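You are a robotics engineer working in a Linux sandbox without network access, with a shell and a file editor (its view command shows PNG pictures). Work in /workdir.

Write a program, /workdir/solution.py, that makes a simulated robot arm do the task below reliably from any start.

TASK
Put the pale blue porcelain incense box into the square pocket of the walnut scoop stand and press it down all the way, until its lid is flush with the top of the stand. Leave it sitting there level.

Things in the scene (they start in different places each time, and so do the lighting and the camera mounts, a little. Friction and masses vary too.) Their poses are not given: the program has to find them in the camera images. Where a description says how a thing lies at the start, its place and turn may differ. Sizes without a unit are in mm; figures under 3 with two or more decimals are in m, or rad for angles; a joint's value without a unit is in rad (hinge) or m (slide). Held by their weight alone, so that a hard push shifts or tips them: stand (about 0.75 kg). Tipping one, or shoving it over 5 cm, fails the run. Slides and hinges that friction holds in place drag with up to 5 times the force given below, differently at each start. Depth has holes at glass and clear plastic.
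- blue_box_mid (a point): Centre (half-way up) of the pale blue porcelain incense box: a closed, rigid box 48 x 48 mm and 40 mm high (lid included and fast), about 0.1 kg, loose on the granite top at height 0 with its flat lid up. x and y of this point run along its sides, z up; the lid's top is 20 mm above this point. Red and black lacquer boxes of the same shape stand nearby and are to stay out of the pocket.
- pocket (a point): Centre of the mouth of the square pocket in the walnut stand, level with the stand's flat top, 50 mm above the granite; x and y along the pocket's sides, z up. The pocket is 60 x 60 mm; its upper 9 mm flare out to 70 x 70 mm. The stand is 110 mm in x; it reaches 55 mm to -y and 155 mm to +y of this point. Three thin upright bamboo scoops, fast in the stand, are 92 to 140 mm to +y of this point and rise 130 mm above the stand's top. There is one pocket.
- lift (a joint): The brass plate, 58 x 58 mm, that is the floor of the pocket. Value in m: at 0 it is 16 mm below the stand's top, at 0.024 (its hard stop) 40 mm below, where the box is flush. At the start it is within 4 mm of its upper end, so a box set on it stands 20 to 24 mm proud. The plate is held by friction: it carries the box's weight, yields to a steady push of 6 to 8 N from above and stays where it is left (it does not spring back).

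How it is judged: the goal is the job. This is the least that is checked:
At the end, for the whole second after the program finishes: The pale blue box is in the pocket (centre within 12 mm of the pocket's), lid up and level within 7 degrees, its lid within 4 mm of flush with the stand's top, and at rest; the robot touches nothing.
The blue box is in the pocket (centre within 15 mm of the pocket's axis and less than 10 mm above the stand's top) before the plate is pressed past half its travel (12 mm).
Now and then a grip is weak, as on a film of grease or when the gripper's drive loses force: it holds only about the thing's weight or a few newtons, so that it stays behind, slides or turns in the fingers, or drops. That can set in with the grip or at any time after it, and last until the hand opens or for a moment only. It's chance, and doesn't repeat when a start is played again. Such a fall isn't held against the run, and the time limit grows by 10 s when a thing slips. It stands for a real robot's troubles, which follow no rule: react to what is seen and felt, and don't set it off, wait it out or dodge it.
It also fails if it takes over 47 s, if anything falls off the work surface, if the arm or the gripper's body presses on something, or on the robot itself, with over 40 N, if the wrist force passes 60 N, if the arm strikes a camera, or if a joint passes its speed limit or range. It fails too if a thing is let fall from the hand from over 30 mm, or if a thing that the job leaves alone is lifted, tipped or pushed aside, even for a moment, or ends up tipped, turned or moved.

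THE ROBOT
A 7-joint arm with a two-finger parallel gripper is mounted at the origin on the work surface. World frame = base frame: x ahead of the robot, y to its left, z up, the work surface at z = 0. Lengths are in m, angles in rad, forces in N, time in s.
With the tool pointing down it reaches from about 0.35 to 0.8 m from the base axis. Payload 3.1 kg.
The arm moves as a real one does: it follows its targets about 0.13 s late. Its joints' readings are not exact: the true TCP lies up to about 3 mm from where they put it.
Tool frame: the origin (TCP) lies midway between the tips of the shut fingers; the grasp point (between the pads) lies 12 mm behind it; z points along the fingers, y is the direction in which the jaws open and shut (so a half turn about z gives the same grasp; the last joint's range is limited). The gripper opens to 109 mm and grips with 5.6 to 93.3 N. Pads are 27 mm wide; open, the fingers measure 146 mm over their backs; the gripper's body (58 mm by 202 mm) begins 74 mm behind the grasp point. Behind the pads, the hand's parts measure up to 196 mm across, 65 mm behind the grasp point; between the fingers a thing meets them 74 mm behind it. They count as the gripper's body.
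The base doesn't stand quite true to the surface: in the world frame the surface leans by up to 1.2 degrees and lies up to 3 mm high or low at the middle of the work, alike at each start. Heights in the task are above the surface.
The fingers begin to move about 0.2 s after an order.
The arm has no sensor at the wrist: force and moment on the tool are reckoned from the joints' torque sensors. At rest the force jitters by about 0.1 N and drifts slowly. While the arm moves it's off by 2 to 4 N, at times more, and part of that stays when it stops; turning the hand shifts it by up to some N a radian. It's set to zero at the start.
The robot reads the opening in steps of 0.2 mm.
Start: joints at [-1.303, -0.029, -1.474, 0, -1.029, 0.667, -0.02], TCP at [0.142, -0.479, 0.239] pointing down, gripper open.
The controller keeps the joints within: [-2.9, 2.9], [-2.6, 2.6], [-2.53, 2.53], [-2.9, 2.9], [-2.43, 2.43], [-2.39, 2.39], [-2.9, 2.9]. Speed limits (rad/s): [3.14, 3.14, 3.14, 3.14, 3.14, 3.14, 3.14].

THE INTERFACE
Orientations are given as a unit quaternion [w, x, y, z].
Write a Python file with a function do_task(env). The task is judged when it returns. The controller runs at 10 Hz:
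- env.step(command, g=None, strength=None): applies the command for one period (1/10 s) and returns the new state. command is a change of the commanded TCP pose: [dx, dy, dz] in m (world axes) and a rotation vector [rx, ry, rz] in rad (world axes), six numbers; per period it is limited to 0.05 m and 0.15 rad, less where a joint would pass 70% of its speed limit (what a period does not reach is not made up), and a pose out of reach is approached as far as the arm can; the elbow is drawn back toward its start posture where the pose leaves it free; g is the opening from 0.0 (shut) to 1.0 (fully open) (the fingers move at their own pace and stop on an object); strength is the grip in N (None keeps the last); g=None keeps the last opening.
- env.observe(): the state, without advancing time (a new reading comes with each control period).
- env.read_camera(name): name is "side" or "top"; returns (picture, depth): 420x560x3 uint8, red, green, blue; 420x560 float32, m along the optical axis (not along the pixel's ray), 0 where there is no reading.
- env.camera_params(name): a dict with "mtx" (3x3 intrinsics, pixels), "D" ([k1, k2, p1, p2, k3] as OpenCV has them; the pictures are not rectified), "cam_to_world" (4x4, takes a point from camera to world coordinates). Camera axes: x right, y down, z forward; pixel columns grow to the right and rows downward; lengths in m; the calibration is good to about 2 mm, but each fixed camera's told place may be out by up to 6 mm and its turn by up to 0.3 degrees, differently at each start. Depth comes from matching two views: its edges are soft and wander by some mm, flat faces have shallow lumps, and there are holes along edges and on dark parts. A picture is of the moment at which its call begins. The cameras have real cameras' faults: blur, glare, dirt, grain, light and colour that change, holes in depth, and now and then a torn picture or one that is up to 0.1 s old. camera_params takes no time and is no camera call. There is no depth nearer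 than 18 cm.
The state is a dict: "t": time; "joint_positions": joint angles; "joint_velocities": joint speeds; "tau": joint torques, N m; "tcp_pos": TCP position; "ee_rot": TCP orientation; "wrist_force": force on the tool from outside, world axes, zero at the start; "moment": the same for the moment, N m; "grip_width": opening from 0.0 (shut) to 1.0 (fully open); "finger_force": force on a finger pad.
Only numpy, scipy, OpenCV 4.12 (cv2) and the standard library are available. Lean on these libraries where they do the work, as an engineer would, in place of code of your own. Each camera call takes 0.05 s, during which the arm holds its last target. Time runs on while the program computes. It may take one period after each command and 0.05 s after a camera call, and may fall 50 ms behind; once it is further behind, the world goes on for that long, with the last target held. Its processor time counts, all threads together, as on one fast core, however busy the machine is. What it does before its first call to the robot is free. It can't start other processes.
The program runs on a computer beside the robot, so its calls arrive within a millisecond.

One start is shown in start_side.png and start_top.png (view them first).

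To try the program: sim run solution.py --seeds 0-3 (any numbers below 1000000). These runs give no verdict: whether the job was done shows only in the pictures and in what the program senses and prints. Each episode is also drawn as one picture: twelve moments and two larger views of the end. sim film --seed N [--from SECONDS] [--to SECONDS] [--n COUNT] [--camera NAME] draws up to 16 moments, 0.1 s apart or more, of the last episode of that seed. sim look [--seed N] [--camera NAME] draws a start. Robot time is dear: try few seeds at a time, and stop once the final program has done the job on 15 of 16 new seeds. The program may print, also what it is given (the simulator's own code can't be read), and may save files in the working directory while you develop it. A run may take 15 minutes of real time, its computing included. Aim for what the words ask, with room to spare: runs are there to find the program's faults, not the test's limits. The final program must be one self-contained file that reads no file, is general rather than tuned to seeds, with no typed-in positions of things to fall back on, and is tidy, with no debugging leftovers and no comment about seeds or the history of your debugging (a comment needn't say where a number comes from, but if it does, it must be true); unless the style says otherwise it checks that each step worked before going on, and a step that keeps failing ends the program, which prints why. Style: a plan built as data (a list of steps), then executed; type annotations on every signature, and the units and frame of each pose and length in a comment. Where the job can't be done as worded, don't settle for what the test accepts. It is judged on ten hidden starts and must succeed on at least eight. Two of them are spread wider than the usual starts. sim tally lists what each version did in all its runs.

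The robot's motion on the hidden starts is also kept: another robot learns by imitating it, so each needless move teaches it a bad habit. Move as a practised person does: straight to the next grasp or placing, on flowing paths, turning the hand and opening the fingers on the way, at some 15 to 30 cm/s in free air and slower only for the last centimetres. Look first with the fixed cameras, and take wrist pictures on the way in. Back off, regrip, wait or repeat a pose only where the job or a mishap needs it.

View /workdir/start_side.png

View /workdir/start_top.png

```bash
cd /workdir; ls -la; sim --help; sim run --help; sim look --help; sim film --help; python -V; nproc
```

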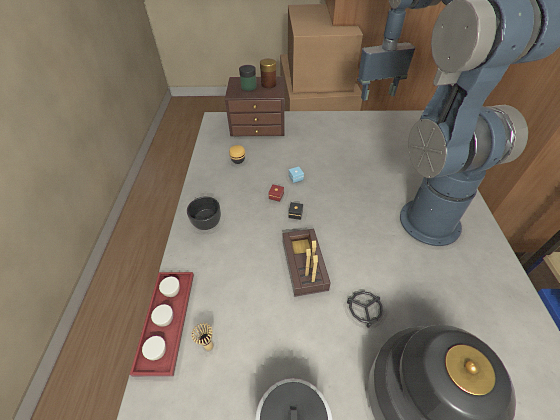

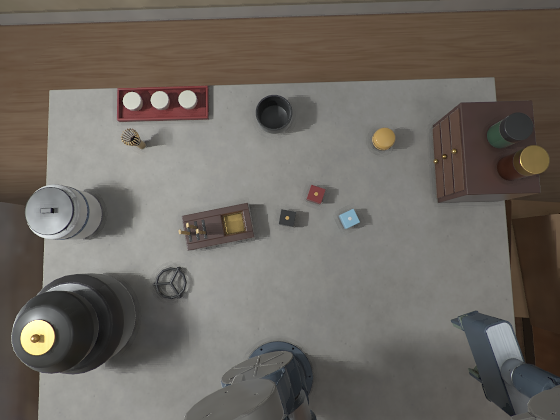

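```text
total 592
drwxr-xr-x  3 agent agent   4096 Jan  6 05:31 .
drwxr-xr-x 23 root  root    4096 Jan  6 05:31 ..
drwxr-xr-x  2 agent agent   4096 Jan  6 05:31 pics
-rw-r--r--  1 agent agent 372564 Jan  1  1970 start_side.png
-rw-r--r--  1 agent agent 219924 Jan  1  1970 start_top.png
usage: sim [-h] {run,look,film,tally} ...

positional arguments:
  {run,look,film,tally}

options:
  -h, --help            show this help message and exit
usage: sim run [-h] [--seeds SEEDS] [--film] program

positional arguments:
  program

options:
  -h, --help     show this help message and exit
  --seeds SEEDS
  --film
usage: sim look [-h] [--seed SEED] [--camera CAMERA]

options:
  -h, --help       show this help message and exit
  --seed SEED
  --camera CAMERA
usage: sim film [-h] [--seed SEED] [--from START] [--to STOP] [--n N]
                [--camera CAMERA]

options:
  -h, --help       show this help message and exit
  --seed SEED
  --from START
  --to STOP
  --n N
  --camera CAMERA
Python 3.13.15
4
```

```bash
cd /workdir; mkdir -p dev; cat > dev/probe.py <<'E'
import numpy as np, pickle, time, os
def do_task(env):
    d={'s':env.observe()}
    for n in ('top','side'):
        d[n]=env.camera_params(n)
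        d[n+'_f']=[env.read_camera(n) for _ in range(4)]
    k=len([f for f in os.listdir('/workdir/dev') if f.startswith('cap')])
    pickle.dump(d,open(f'/workdir/dev/cap{k}_{time.time_ns()%100000}.pkl','wb'))
    print(d['s']); print(d['top'],d['side'])
E
sim run dev/probe.py --seeds 0-3; ls dev pics; sim tally
```

```text
seed 0: ran (1.7 s)
  peaks (forces smoothed over 0.04 s; joint_speed as a share of its limit): {'wrist_N': 0.06, 'joint_speed': 0.0}
  printed:
    {'t': 0.0, 'joint_positions': array([-1.30307540e+00, -2.17016450e-02, -1.47453501e+00,  1.36399469e-03,
           -1.03174165e+00,  6.67222593e-01, -1.99607637e-02]), 'joint_velocities': array([-0.00172369, -0.00086955, -0.00124885,  0.00028798,  0.00120221,
            0.00228167,  0.00035141]), 'tau': array([ 2.59479080e-01, -4.97125191e+01,  5.30130319e+01, -2.56778530e+00,
            3.77550230e+00, -1.01331824e-01,  3.77575108e-03]), 'tcp_pos': array([ 0.14193694, -0.47714275,  0.23449629]), 'ee_rot': array([-0.00361035,  0.59836883,  0.80120425,  0.00366858]), 'wrist_force': array([0., 0., 0.]), 'moment': array([-0.0014829 , -0.0009592 , -0.00223052]), 'finger_force': 0.0, 'grip_width': 1.000914243920278}
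    {'mtx': array([[375.33125 ,   0.      , 280.69    ],
           [  0.      , 375.33125 , 209.171875],
           [  0.      ,   0.      ,   1.      ]]), 'D': array([0., 0., 0., 0., 0.]), 'cam_to_world': array([[-0.00732203, -0.99146467,  0.13016986,  0.39356208],
           [-0.99991806,  0.00589238, -0.01136474, -0.0354146 ],
           [ 0.01050073, -0.13024241, -0.99142657,  1.20107549],
           [ 0.        ,  0.        ,  0.        ,  1.        ]])} {'mtx': array([[320.55625,   0.     , 281.67   ],
           [  0.     , 320.6525 , 203.83875],
           [  0.     ,   0.     ,   1.     ]]), 'D': array([-0.0326 ,  0.03686, -0.00016, -0.00024, -0.01284]), 'cam_to_world': array([[-0.99986496, -0.01383324, -0.00887101,  0.55278851],
           [-0.00426599,  0.73980473, -0.67280812,  0.72076982],
           [ 0.01586993, -0.67267942, -0.73976384,  0.91154435],
           [ 0.        ,  0.        ,  0.        ,  1.        ]])}
seed 1: ran (1.7 s)
  peaks (forces smoothed over 0.04 s; joint_speed as a share of its limit): {'wrist_N': 0.06, 'joint_speed': 0.0}
  printed:
    {'t': 0.0, 'joint_positions': array([-1.30305047e+00, -2.16787972e-02, -1.47456977e+00,  1.33917887e-03,
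           -1.03173460e+00,  6.67288536e-01, -2.00100411e-02]), 'joint_velocities': array([-0.0014474 , -0.00016787,  0.00235589,  0.00192249,  0.00143938,
            0.00084751,  0.00089271]), 'tau': array([ 2.60000721e-01, -4.97086375e+01,  5.30148979e+01, -2.56316480e+00,
            3.77895990e+00, -9.98410527e-02,  3.71497710e-03]), 'tcp_pos': array([ 0.14192692, -0.47710476,  0.23446835]), 'ee_rot': array([-0.00366384,  0.59834015,  0.8012253 ,  0.0036947 ]), 'wrist_force': array([0., 0., 0.]), 'moment': array([ 0.0022011 , -0.00503602,  0.00148996]), 'finger_force': 0.0, 'grip_width': 1.000914243920278}
    {'mtx': array([[375.33125 ,   0.      , 280.69    ],
           [  0.      , 375.33125 , 209.171875],
           [  0.      ,   0.      ,   1.      ]]), 'D': array([0., 0., 0., 0., 0.]), 'cam_to_world': array([[-0.01999982, -0.99006781,  0.13916084,  0.37607943],
           [-0.99978731,  0.01910411, -0.00776941, -0.02466141],
           [ 0.0050337 , -0.13928663, -0.99023931,  1.22206272],
           [ 0.        ,  0.        ,  0.        ,  1.        ]])} {'mtx': array([[320.55625,   0.     , 281.67   ],
           [  0.     , 320.6525 , 203.83875],
           [  0.     ,   0.     ,   1.     ]]), 'D': array([-0.0326 ,  0.03686, -0.00016, -0.00024, -0.01284]), 'cam_to_world': array([[-0.99939251,  0.03289197, -0.01152095,  0.55237116],
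           [ 0.03216626,  0.74329981, -0.66818464,  0.73522208],
           [-0.01341439, -0.66814931, -0.74390628,  0.92583952],
           [ 0.        ,  0.        ,  0.        ,  1.        ]])}
seed 2: ran (1.7 s)
  peaks (forces smoothed over 0.04 s; joint_speed as a share of its limit): {'wrist_N': 0.06, 'joint_speed': 0.0}
  printed:
    {'t': 0.0, 'joint_positions': array([-1.30301691e+00, -2.16779438e-02, -1.47455374e+00,  1.36166983e-03,
           -1.03176173e+00,  6.67308537e-01, -1.99934263e-02]), 'joint_velocities': array([ 0.0013435 ,  0.00058598,  0.0014482 , -0.00108945,  0.00120614,
           -0.00011655,  0.00030867]), 'tau': array([ 2.59409056e-01, -4.97122003e+01,  5.30090967e+01, -2.56782764e+00,
            3.77656568e+00, -1.01068391e-01, -4.22713671e-04]), 'tcp_pos': array([ 0.14194982, -0.47708397,  0.23447382]), 'ee_rot': array([-0.00366968,  0.59833219,  0.80123114,  0.00371322]), 'wrist_force': array([0., 0., 0.]), 'moment': array([ 0.00055434,  0.00289203, -0.00157511]), 'finger_force': 0.0, 'grip_width': 1.000914243920278}
    {'mtx': array([[375.33125 ,   0.      , 280.69    ],
           [  0.      , 375.33125 , 209.171875],
           [  0.      ,   0.      ,   1.      ]]), 'D': array([0., 0., 0., 0., 0.]), 'cam_to_world': array([[ 0.0145309 , -0.9907878 ,  0.13464169,  0.38751464],
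           [-0.99926856, -0.01915312, -0.03309828, -0.00766116],
           [ 0.03537218, -0.13406226, -0.99034142,  1.22721353],
           [ 0.        ,  0.        ,  0.        ,  1.        ]])} {'mtx': array([[320.55625,   0.     , 281.67   ],
           [  0.     , 320.6525 , 203.83875],
           [  0.     ,   0.     ,   1.     ]]), 'D': array([-0.0326 ,  0.03686, -0.00016, -0.00024, -0.01284]), 'cam_to_world': array([[-0.99987301, -0.01345937,  0.00853305,  0.54866877],
           [-0.01571695,  0.74429023, -0.66767135,  0.73934014],
           [ 0.00263537, -0.66772067, -0.74440725,  0.94756572],
           [ 0.        ,  0.        ,  0.        ,  1.        ]])}
seed 3: ran (1.7 s)
  peaks (forces smoothed over 0.04 s; joint_speed as a share of its limit): {'wrist_N': 0.06, 'joint_speed': 0.0}
  printed:
    {'t': 0.0, 'joint_positions': array([-1.30304109e+00, -2.16824296e-02, -1.47457864e+00,  1.35883663e-03,
           -1.03170105e+00,  6.67275400e-01, -1.99855649e-02]), 'joint_velocities': array([ 3.57261498e-04,  9.58872838e-04, -5.69424498e-05, -6.49542016e-04,
            2.90766673e-04, -1.73626469e-03,  6.22731876e-05]), 'tau': array([ 2.63349798e-01, -4.97105428e+01,  5.30111232e+01, -2.57137244e+00,
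            3.77646477e+00, -9.88154666e-02,  4.52506445e-03]), 'tcp_pos': array([ 0.14194523, -0.47711791,  0.23446814]), 'ee_rot': array([-0.00364155,  0.59834531,  0.80122158,  0.0036896 ]), 'wrist_force': array([0., 0., 0.]), 'moment': array([-0.00146493, -0.00203652, -0.00311419]), 'finger_force': 0.0, 'grip_width': 1.000914243920278}
    {'mtx': array([[375.33125 ,   0.      , 280.69    ],
           [  0.      , 375.33125 , 209.171875],
           [  0.      ,   0.      ,   1.      ]]), 'D': array([0., 0., 0., 0., 0.]), 'cam_to_world': array([[ 2.33033512e-02, -9.94258287e-01,  1.04438562e-01,
             4.00545439e-01],
           [-9.99728072e-01, -2.32655289e-02,  1.58054127e-03,
            -2.44510326e-02],
           [ 8.58352136e-04, -1.04446995e-01, -9.94530084e-01,
             1.22825368e+00],
           [ 0.00000000e+00,  0.00000000e+00,  0.00000000e+00,
             1.00000000e+00]])} {'mtx': array([[320.55625,   0.     , 281.67   ],
           [  0.     , 320.6525 , 203.83875],
           [  0.     ,   0.     ,   1.     ]]), 'D': array([-0.0326 ,  0.03686, -0.00016, -0.00024, -0.01284]), 'cam_to_world': array([[-0.99997408, -0.00622824, -0.0036109 ,  0.53233561],
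           [-0.0019755 ,  0.71969733, -0.69428514,  0.74462936],
           [ 0.00692293, -0.69426001, -0.71969098,  0.91205765],
           [ 0.        ,  0.        ,  0.        ,  1.        ]])}
4 run
dev:
cap0_74178.pkl
cap1_51587.pkl
cap2_13097.pkl
cap3_89543.pkl
probe.py

pics:
version 1, dev/probe.py: 4 runs, on seeds 0-3; peak wrist force 0 N, highest fall 0 mm, largest shift of a thing to be left alone 0 mm
The program as it stands hasn't run.
```

```bash
cd /workdir; cat > dev/view.py <<'E'
import numpy as np, pickle, cv2, glob
def cloud(p,dep):
    v,u=np.mgrid[:420,:560]
    xy=cv2.undistortPoints(np.stack([u,v],-1).reshape(-1,1,2).astype(np.float32),p['mtx'],p['D']).reshape(420,560,2)
    P=np.dstack([xy*dep[...,None],dep]); T=p['cam_to_world']
    return P@T[:3,:3].T+T[:3,3]
for cam in ('top','side'):
  rows=[]
  for f in sorted(glob.glob('dev/cap*.pkl'))[:4]:
    d=pickle.load(open(f,'rb'))
    p=d[cam]; im,dep=d[cam+'_f'][0]
    T=np.linalg.inv(p['cam_to_world']); c=T@[.55,0,0,1]; uv=(p['mtx']@c[:3]/c[2])[:2].astype(int)
    W=cloud(p,dep); z=W[...,2]
    zi=cv2.applyColorMap(np.clip((z+.02)/.09*255,0,255).astype(np.uint8),cv2.COLORMAP_TURBO); zi[dep==0]=0
    sl=np.s_[uv[1]-55:uv[1]+55,uv[0]-120:uv[0]+120] if cam=='top' else np.s_[uv[1]-90:uv[1]+90,uv[0]-70:uv[0]+70]
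    rows.append((np.hstack if cam=='top' else np.vstack)([cv2.resize(a[sl],None,fx=3.5,fy=3.5,interpolation=cv2.INTER_CUBIC) for a in (im[...,::-1],zi)]))
  cv2.imwrite(f'dev/{cam}.png',(np.vstack if cam=='top' else np.hstack)(rows))
E
python dev/view.py
```

View /workdir/dev/top.png

View /workdir/dev/side.png

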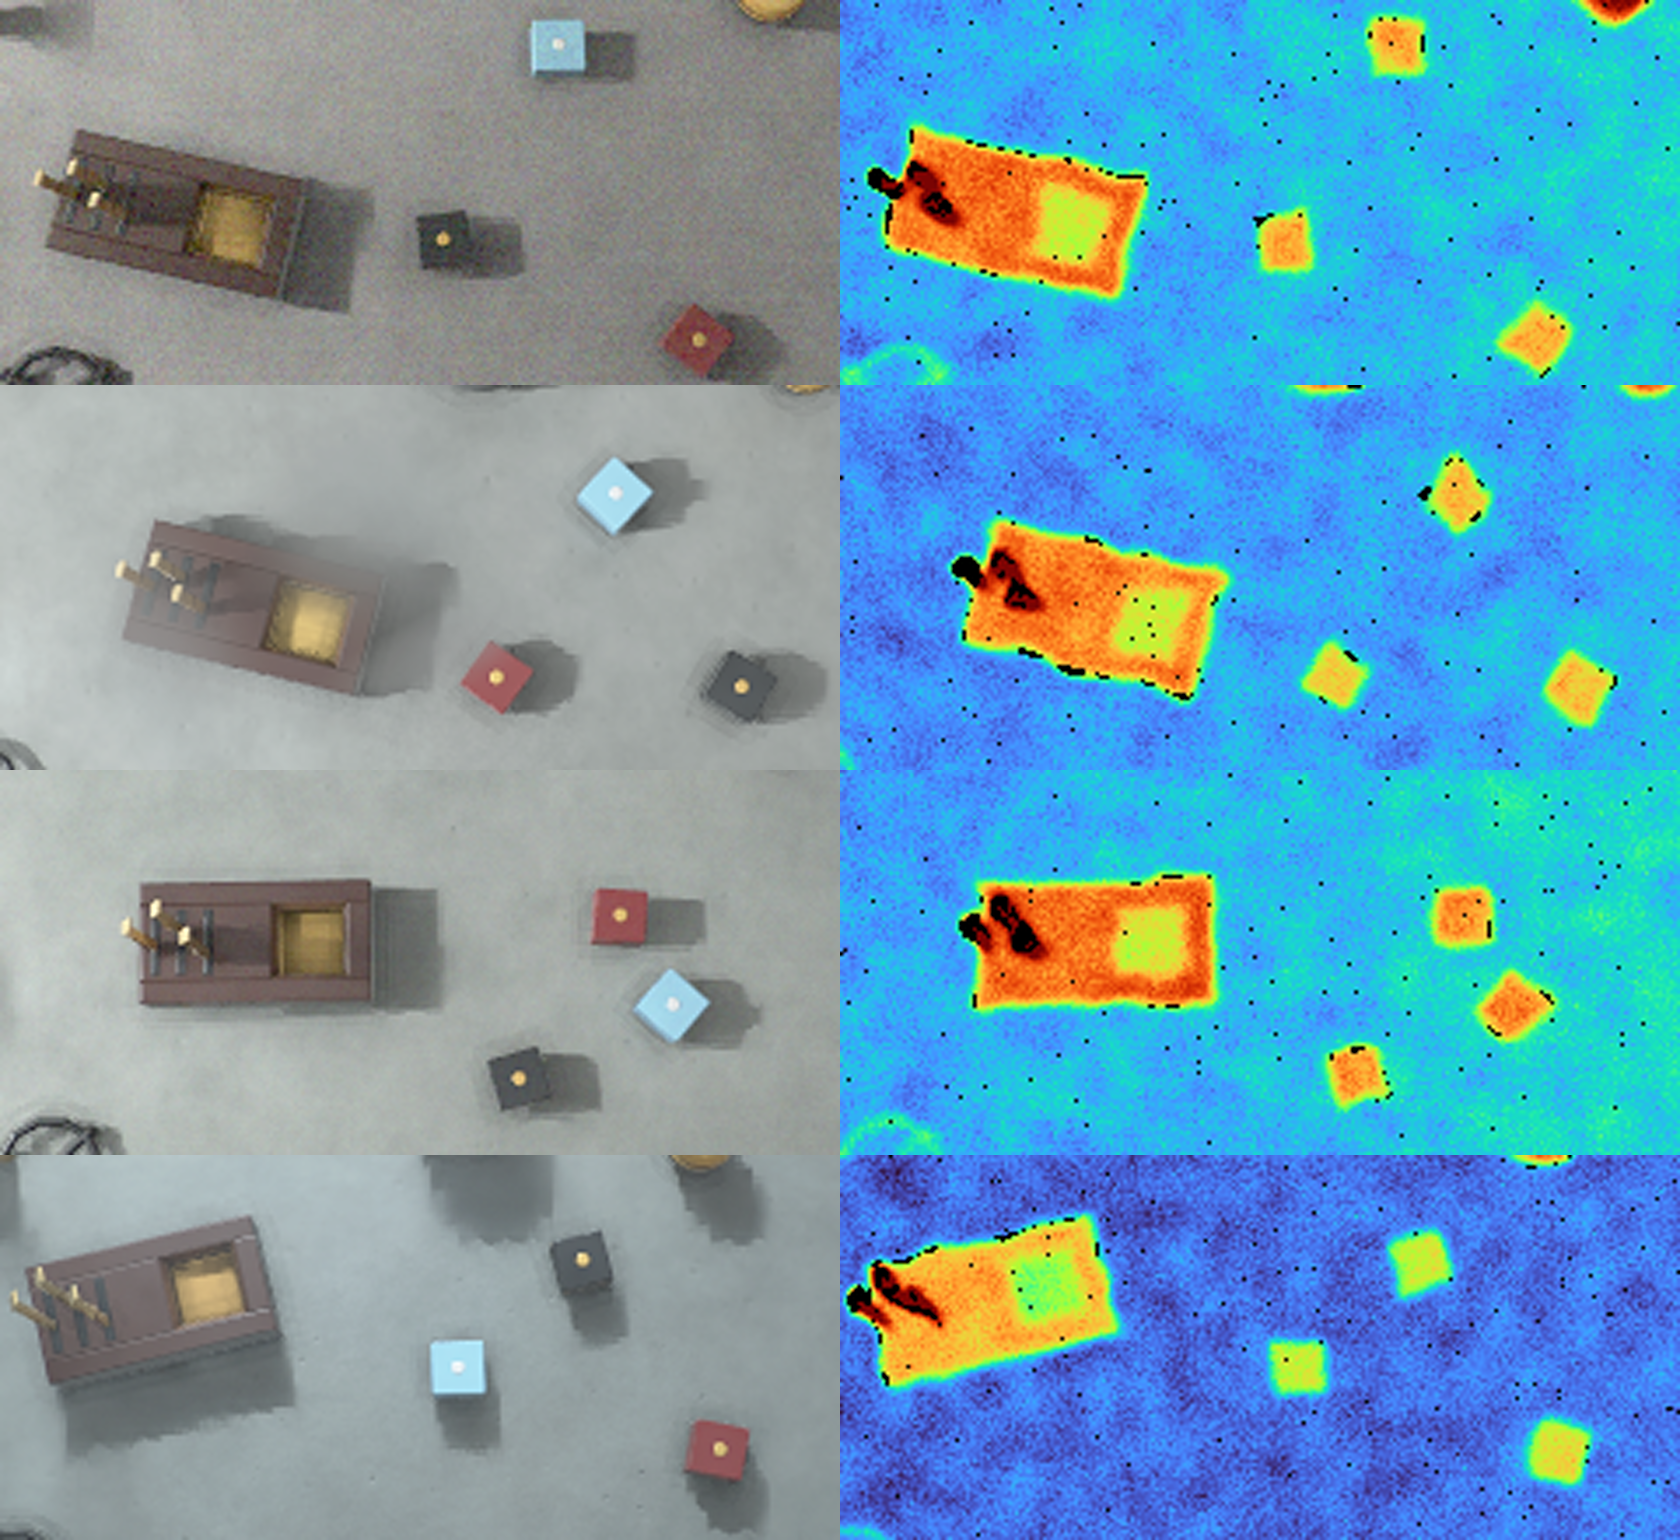

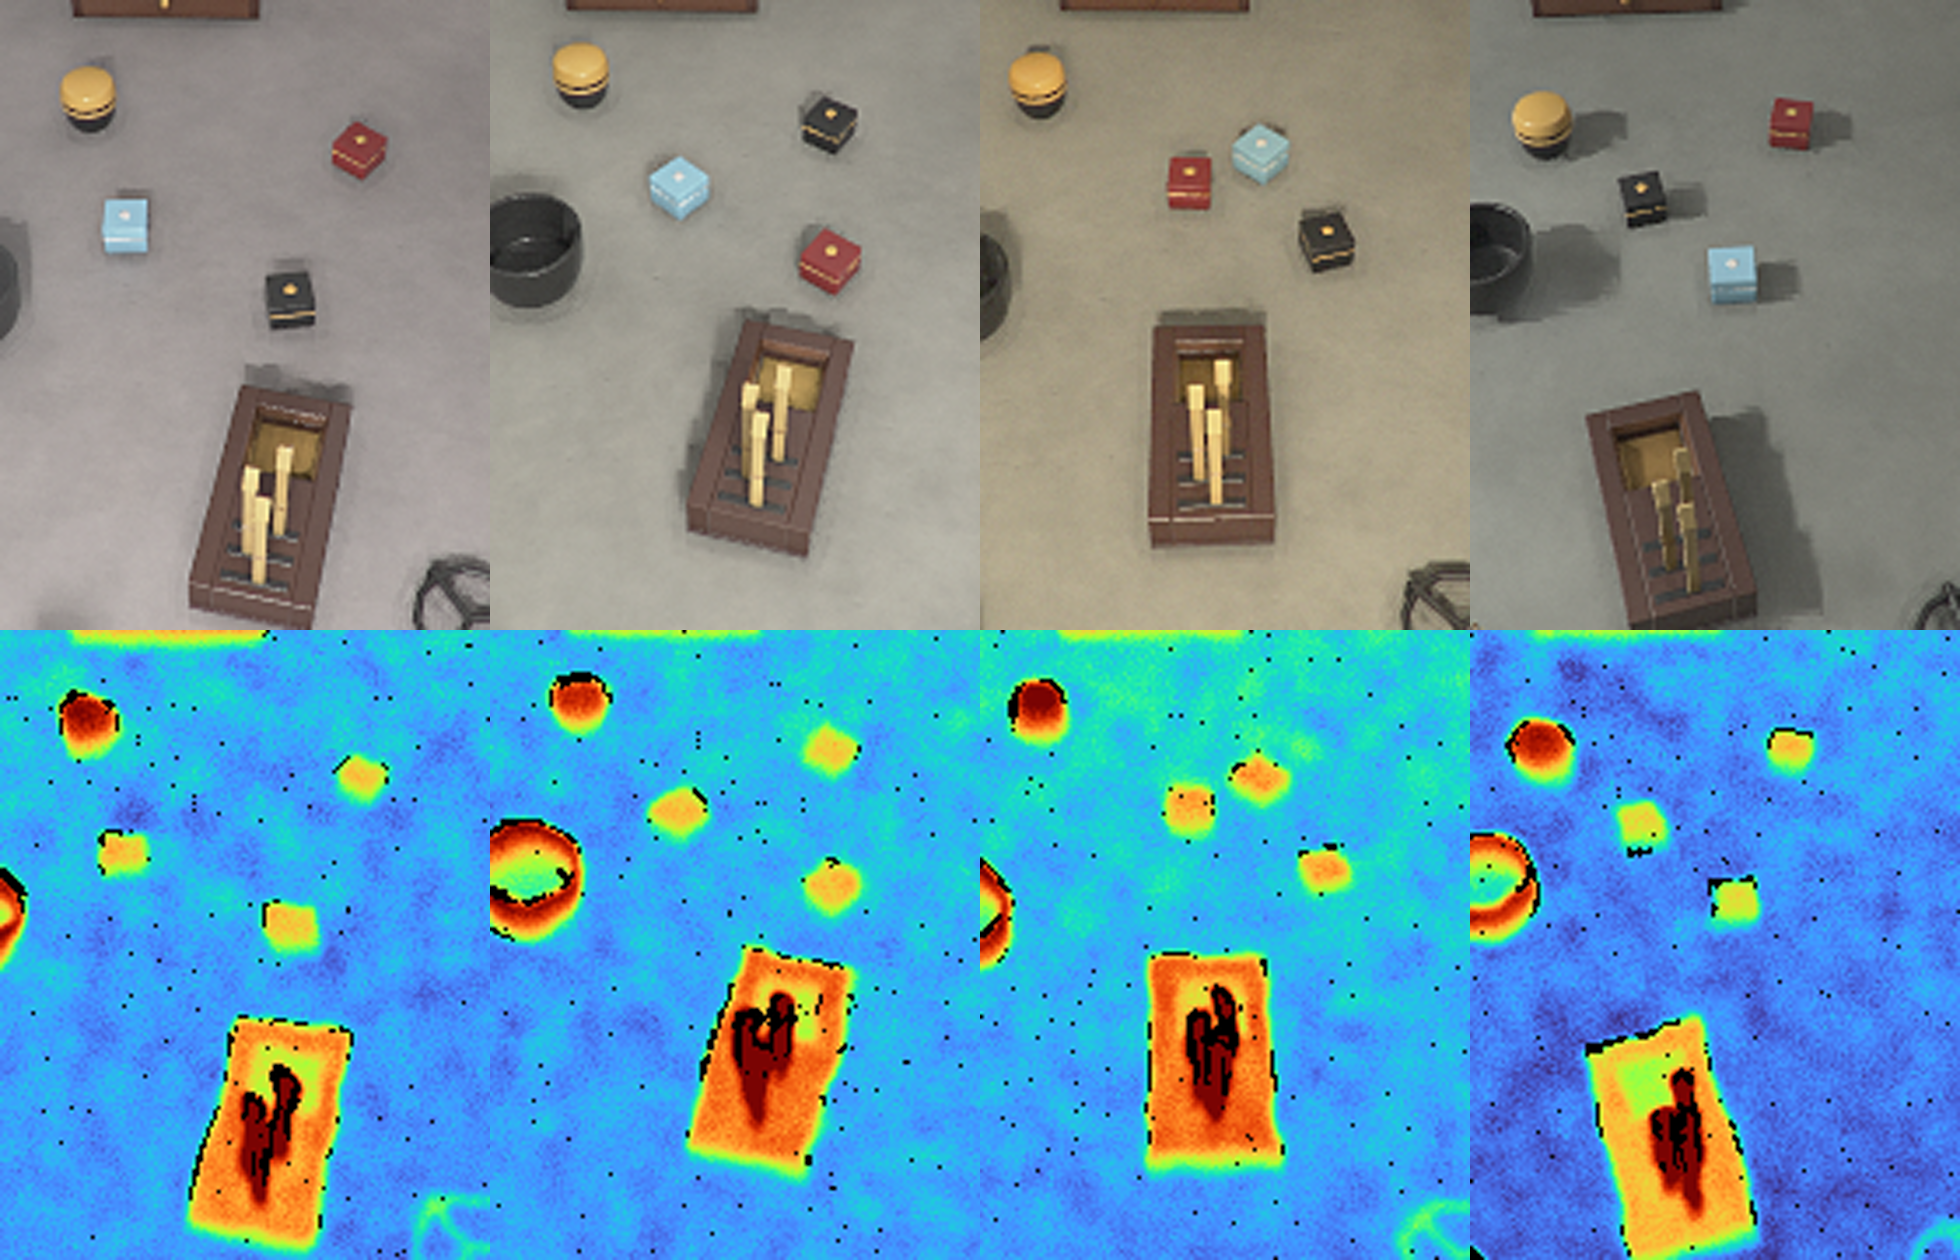

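```bash
cd /workdir; cat > dev/plane.py <<'E'
import numpy as np, pickle, cv2, glob
exec(open('dev/view.py').read().split('for cam')[0])
for f in sorted(glob.glob('dev/cap*.pkl')):
  d=pickle.load(open(f,'rb'))
  for cam in ('top','side'):
    for im,dep in d[cam+'_f'][:4:3]:
      W=cloud(d[cam],dep)[dep>0]
      W=W[(abs(W[:,0]-.5)<.3)&(abs(W[:,1])<.4)&(abs(W[:,2])<.03)]
      A=np.c_[W[:,0]-.5,W[:,1],np.ones(len(W))]; k=np.ones(len(W),bool)
      for i in range(5):
        c=np.linalg.lstsq(A[k],W[k,2],rcond=None)[0]; r=W[:,2]-A@c; k=abs(r)<.007
      print(f,cam,np.round(np.degrees(c[:2]),2),round(c[2]*1e3,1),round(r[k].std()*1e3,1), im.mean((0,1)).round())
    fr=d[cam+'_f']; print('   diff',[round(float(np.abs(fr[i][0].astype(float)-fr[0][0]).mean()),1) for i in (1,2,3)],[round(float(np.median(np.abs(fr[i][1]-fr[0][1]))*1e3),2) for i in (1,2,3)])
E
python dev/plane.py; for s in 10 11 12 13 14 15 16 17 18 19 20 21; do sim look --seed $s --camera top; done; ls pics
```

```text
dev/cap0_74178.pkl top [ 0.13 -0.47] 1.7 2.9 [116. 109.  99.]
dev/cap0_74178.pkl top [ 0.1  -0.46] 1.7 2.9 [115. 108.  98.]
   diff [7.7, 7.5, 7.3] [3.26, 3.28, 3.24]
dev/cap0_74178.pkl side [ 0.25 -0.33] -1.3 2.7 [130. 117. 106.]
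dev/cap0_74178.pkl side [ 0.27 -0.37] -1.3 2.7 [130. 117. 106.]
   diff [1.2, 1.2, 1.2] [3.4, 3.36, 3.41]
dev/cap1_51587.pkl top [-0.03 -0.42] -1.4 2.9 [137. 133. 125.]
dev/cap1_51587.pkl top [-0.07 -0.43] -1.5 2.9 [137. 133. 125.]
   diff [0.2, 0.2, 0.2] [3.15, 3.17, 3.15]
dev/cap1_51587.pkl side [-0.32 -0.35] 0.6 2.6 [131. 119. 105.]
dev/cap1_51587.pkl side [-0.37 -0.34] 0.6 2.6 [131. 119. 105.]
   diff [1.2, 1.2, 1.2] [3.22, 3.21, 3.22]
dev/cap2_13097.pkl top [-0.14 -0.65] 3.3 2.9 [136. 132. 123.]
dev/cap2_13097.pkl top [-0.17 -0.66] 3.4 2.9 [136. 132. 123.]
   diff [2.2, 2.2, 2.1] [3.22, 3.22, 3.2]
dev/cap2_13097.pkl side [-0.1  -0.81] 2.4 2.7 [130. 114.  92.]
dev/cap2_13097.pkl side [-0.07 -0.72] 2.0 2.7 [131. 115.  92.]
   diff [2.2, 2.2, 2.2] [3.09, 3.08, 3.11]
dev/cap3_89543.pkl top [-0.12 -0.14] -7.9 2.9 [121. 123. 119.]
dev/cap3_89543.pkl top [-0.15 -0.14] -7.8 2.9 [121. 123. 119.]
   diff [0.5, 0.5, 0.5] [3.28, 3.27, 3.26]
dev/cap3_89543.pkl side [-0.2  -0.52] -5.5 2.7 [107. 100.  90.]
dev/cap3_89543.pkl side [-0.19 -0.55] -5.6 2.8 [107. 100.  90.]
   diff [2.5, 2.0, 1.5] [2.96, 2.97, 2.97]
picture: /workdir/pics/look_1.png
picture: /workdir/pics/look_2.png
picture: /workdir/pics/look_3.png
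picture: /workdir/pics/look_4.png
picture: /workdir/pics/look_5.png
picture: /workdir/pics/look_6.png
picture: /workdir/pics/look_7.png
picture: /workdir/pics/look_8.png
picture: /workdir/pics/look_9.png
picture: /workdir/pics/look_10.png
picture: /workdir/pics/look_11.png
picture: /workdir/pics/look_12.png
look_1.png
look_10.png
look_11.png
look_12.png
look_2.png
look_3.png
look_4.png
look_5.png
look_6.png
look_7.png
look_8.png
look_9.png
```

```bash
cd /workdir; python -c "
import cv2,numpy as np
ims=[cv2.imread(f'pics/look_{i}.png') for i in range(1,13)]
print(ims[0].shape)
ims=[cv2.resize(i,(560,420)) for i in ims]
cv2.imwrite('dev/looks.png',np.vstack([np.hstack(ims[i:i+3]) for i in range(0,12,3)]))"
```

View /workdir/dev/looks.png

```text
(420, 560, 3)
```

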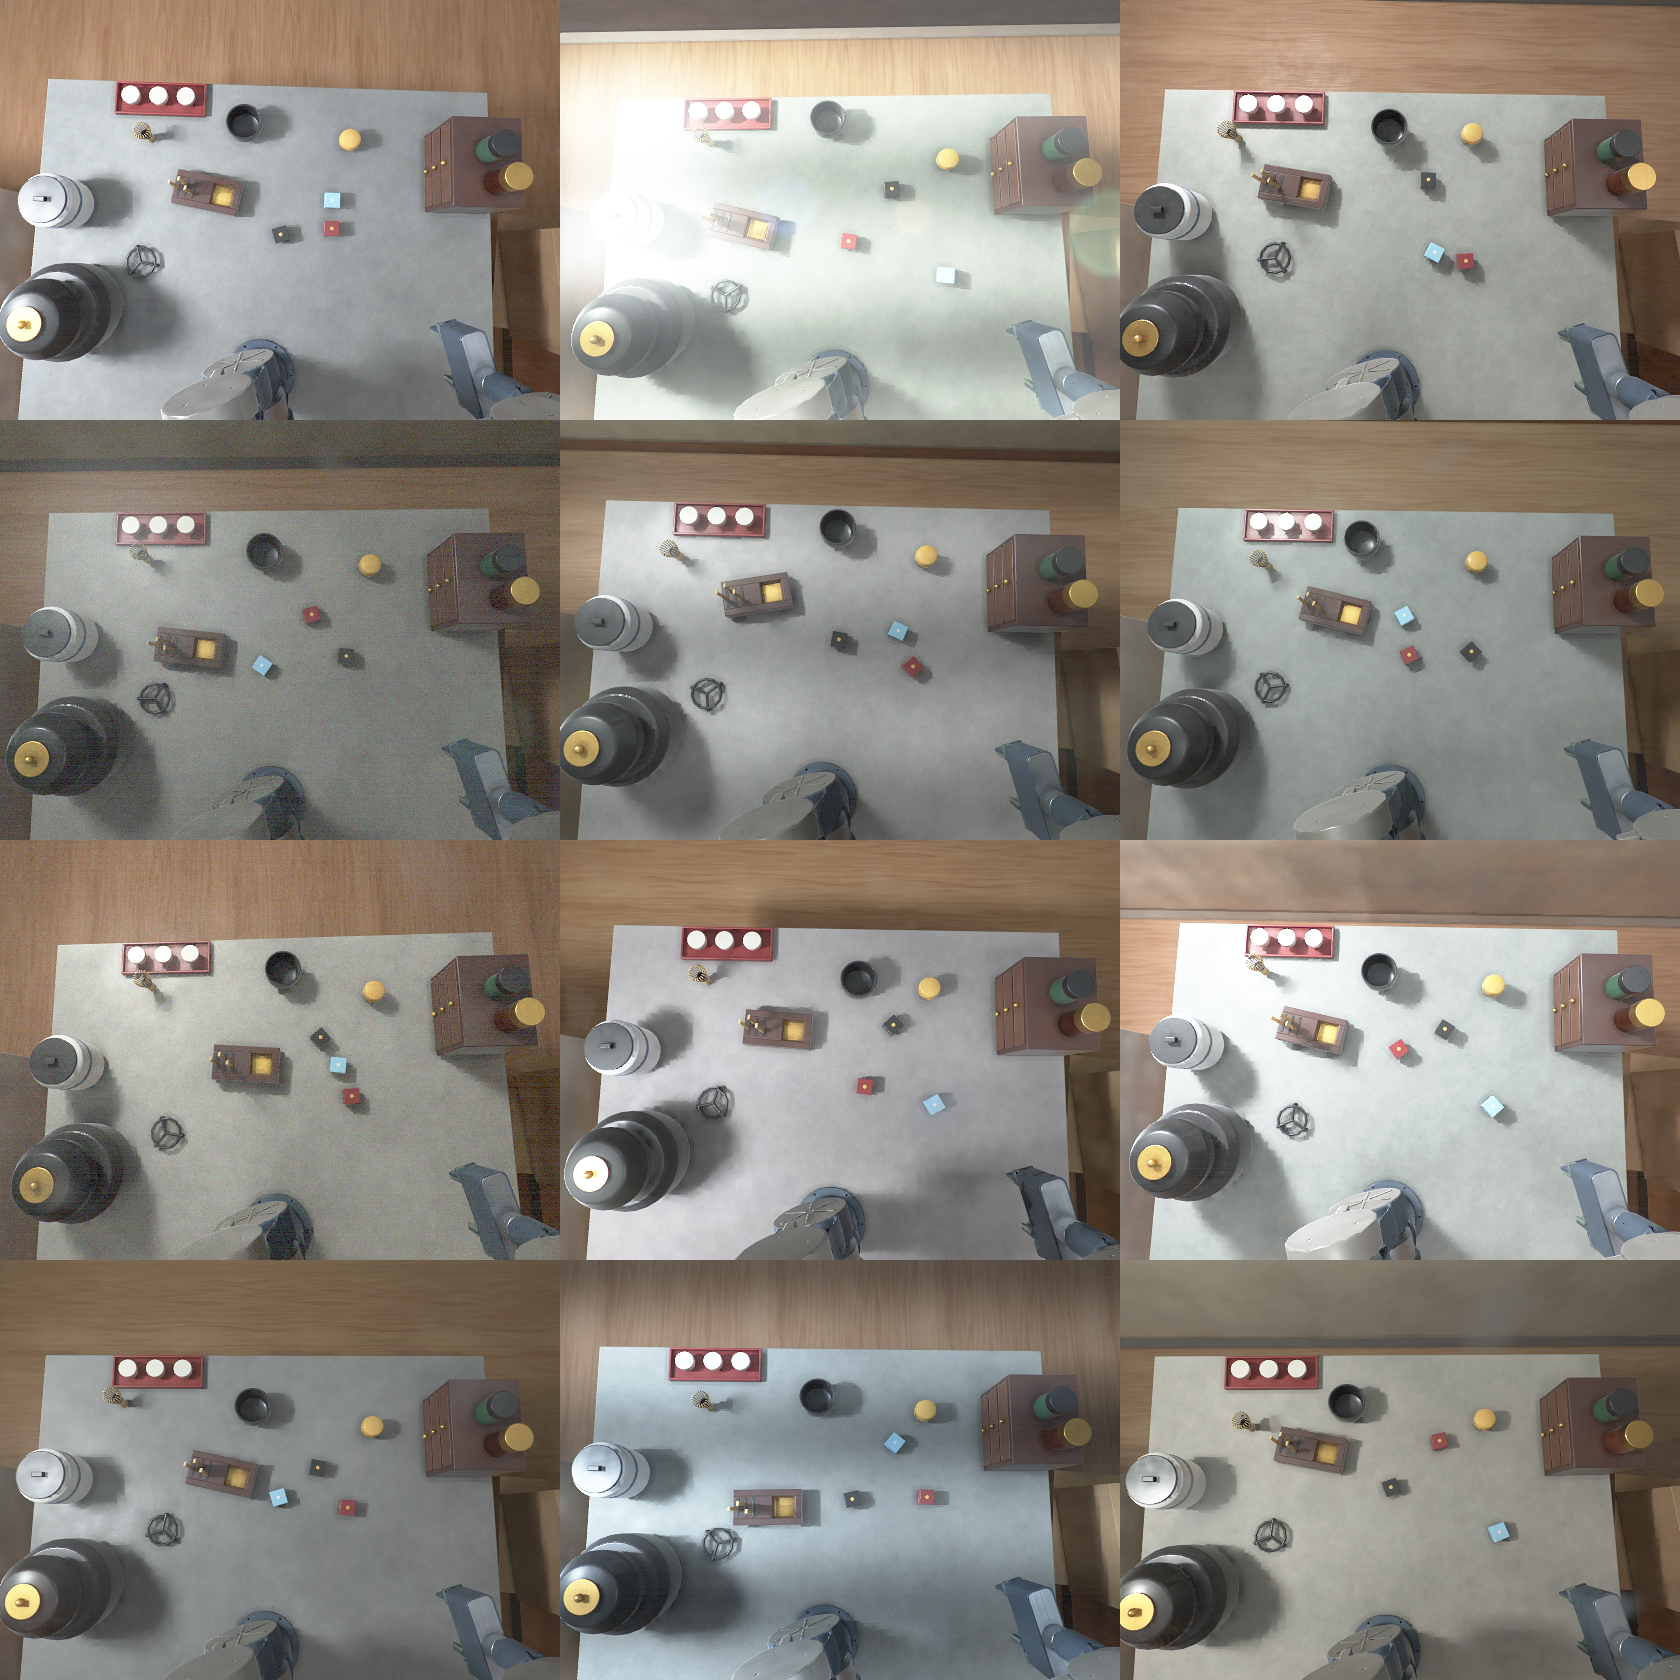

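```bash
cd /workdir; sed -i 's/range(4)/range(3)/; /print/d' dev/probe.py; sim run dev/probe.py --seeds 11-13 ; sim run dev/probe.py --seeds 18-20; ls dev
cat > dev/v2.py <<'E'
import numpy as np, pickle, cv2, glob
for cam in ('top','side'):
  rows=[]
  for f in sorted(glob.glob('dev/cap*.pkl'))[4:]:
    d=pickle.load(open(f,'rb'))
    p=d[cam]; im=np.median([a for a,b in d[cam+'_f']],0).astype(np.uint8)
    T=np.linalg.inv(p['cam_to_world']); c=T@[.48,0,0,1]; uv=(p['mtx']@c[:3]/c[2])[:2].astype(int)
    sl=np.s_[uv[1]-70:uv[1]+70,uv[0]-130:uv[0]+130] if cam=='top' else np.s_[uv[1]-90:uv[1]+100,uv[0]-80:uv[0]+80]
    rows.append(cv2.resize(im[sl][...,::-1],None,fx=3.5,fy=3.5,interpolation=cv2.INTER_CUBIC))
  n=2 if cam=='top' else 3
  cv2.imwrite(f'dev/{cam}.png',np.vstack([np.hstack(rows[i:i+n]) for i in range(0,6,n)]))
E
python dev/v2.py
```

View /workdir/dev/top.png

View /workdir/dev/side.png

```text
seed 11: ran (1.6 s)
  peaks (forces smoothed over 0.04 s; joint_speed as a share of its limit): {'wrist_N': 0.06, 'joint_speed': 0.0}
seed 12: ran (1.6 s)
  peaks (forces smoothed over 0.04 s; joint_speed as a share of its limit): {'wrist_N': 0.06, 'joint_speed': 0.0}
seed 13: ran (1.6 s)
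  peaks (forces smoothed over 0.04 s; joint_speed as a share of its limit): {'wrist_N': 0.06, 'joint_speed': 0.0}
3 run
seed 18: ran (1.6 s)
  peaks (forces smoothed over 0.04 s; joint_speed as a share of its limit): {'wrist_N': 0.06, 'joint_speed': 0.0}
seed 19: ran (1.6 s)
  peaks (forces smoothed over 0.04 s; joint_speed as a share of its limit): {'wrist_N': 0.06, 'joint_speed': 0.0}
seed 20: ran (1.6 s)
  peaks (forces smoothed over 0.04 s; joint_speed as a share of its limit): {'wrist_N': 0.06, 'joint_speed': 0.0}
3 run
cap0_74178.pkl
cap1_51587.pkl
cap2_13097.pkl
cap3_89543.pkl
cap4_46141.pkl
cap5_73660.pkl
cap6_219.pkl
cap7_35651.pkl
cap8_92443.pkl
cap9_86783.pkl
looks.png
plane.py
probe.py
side.png
top.png
view.py
```

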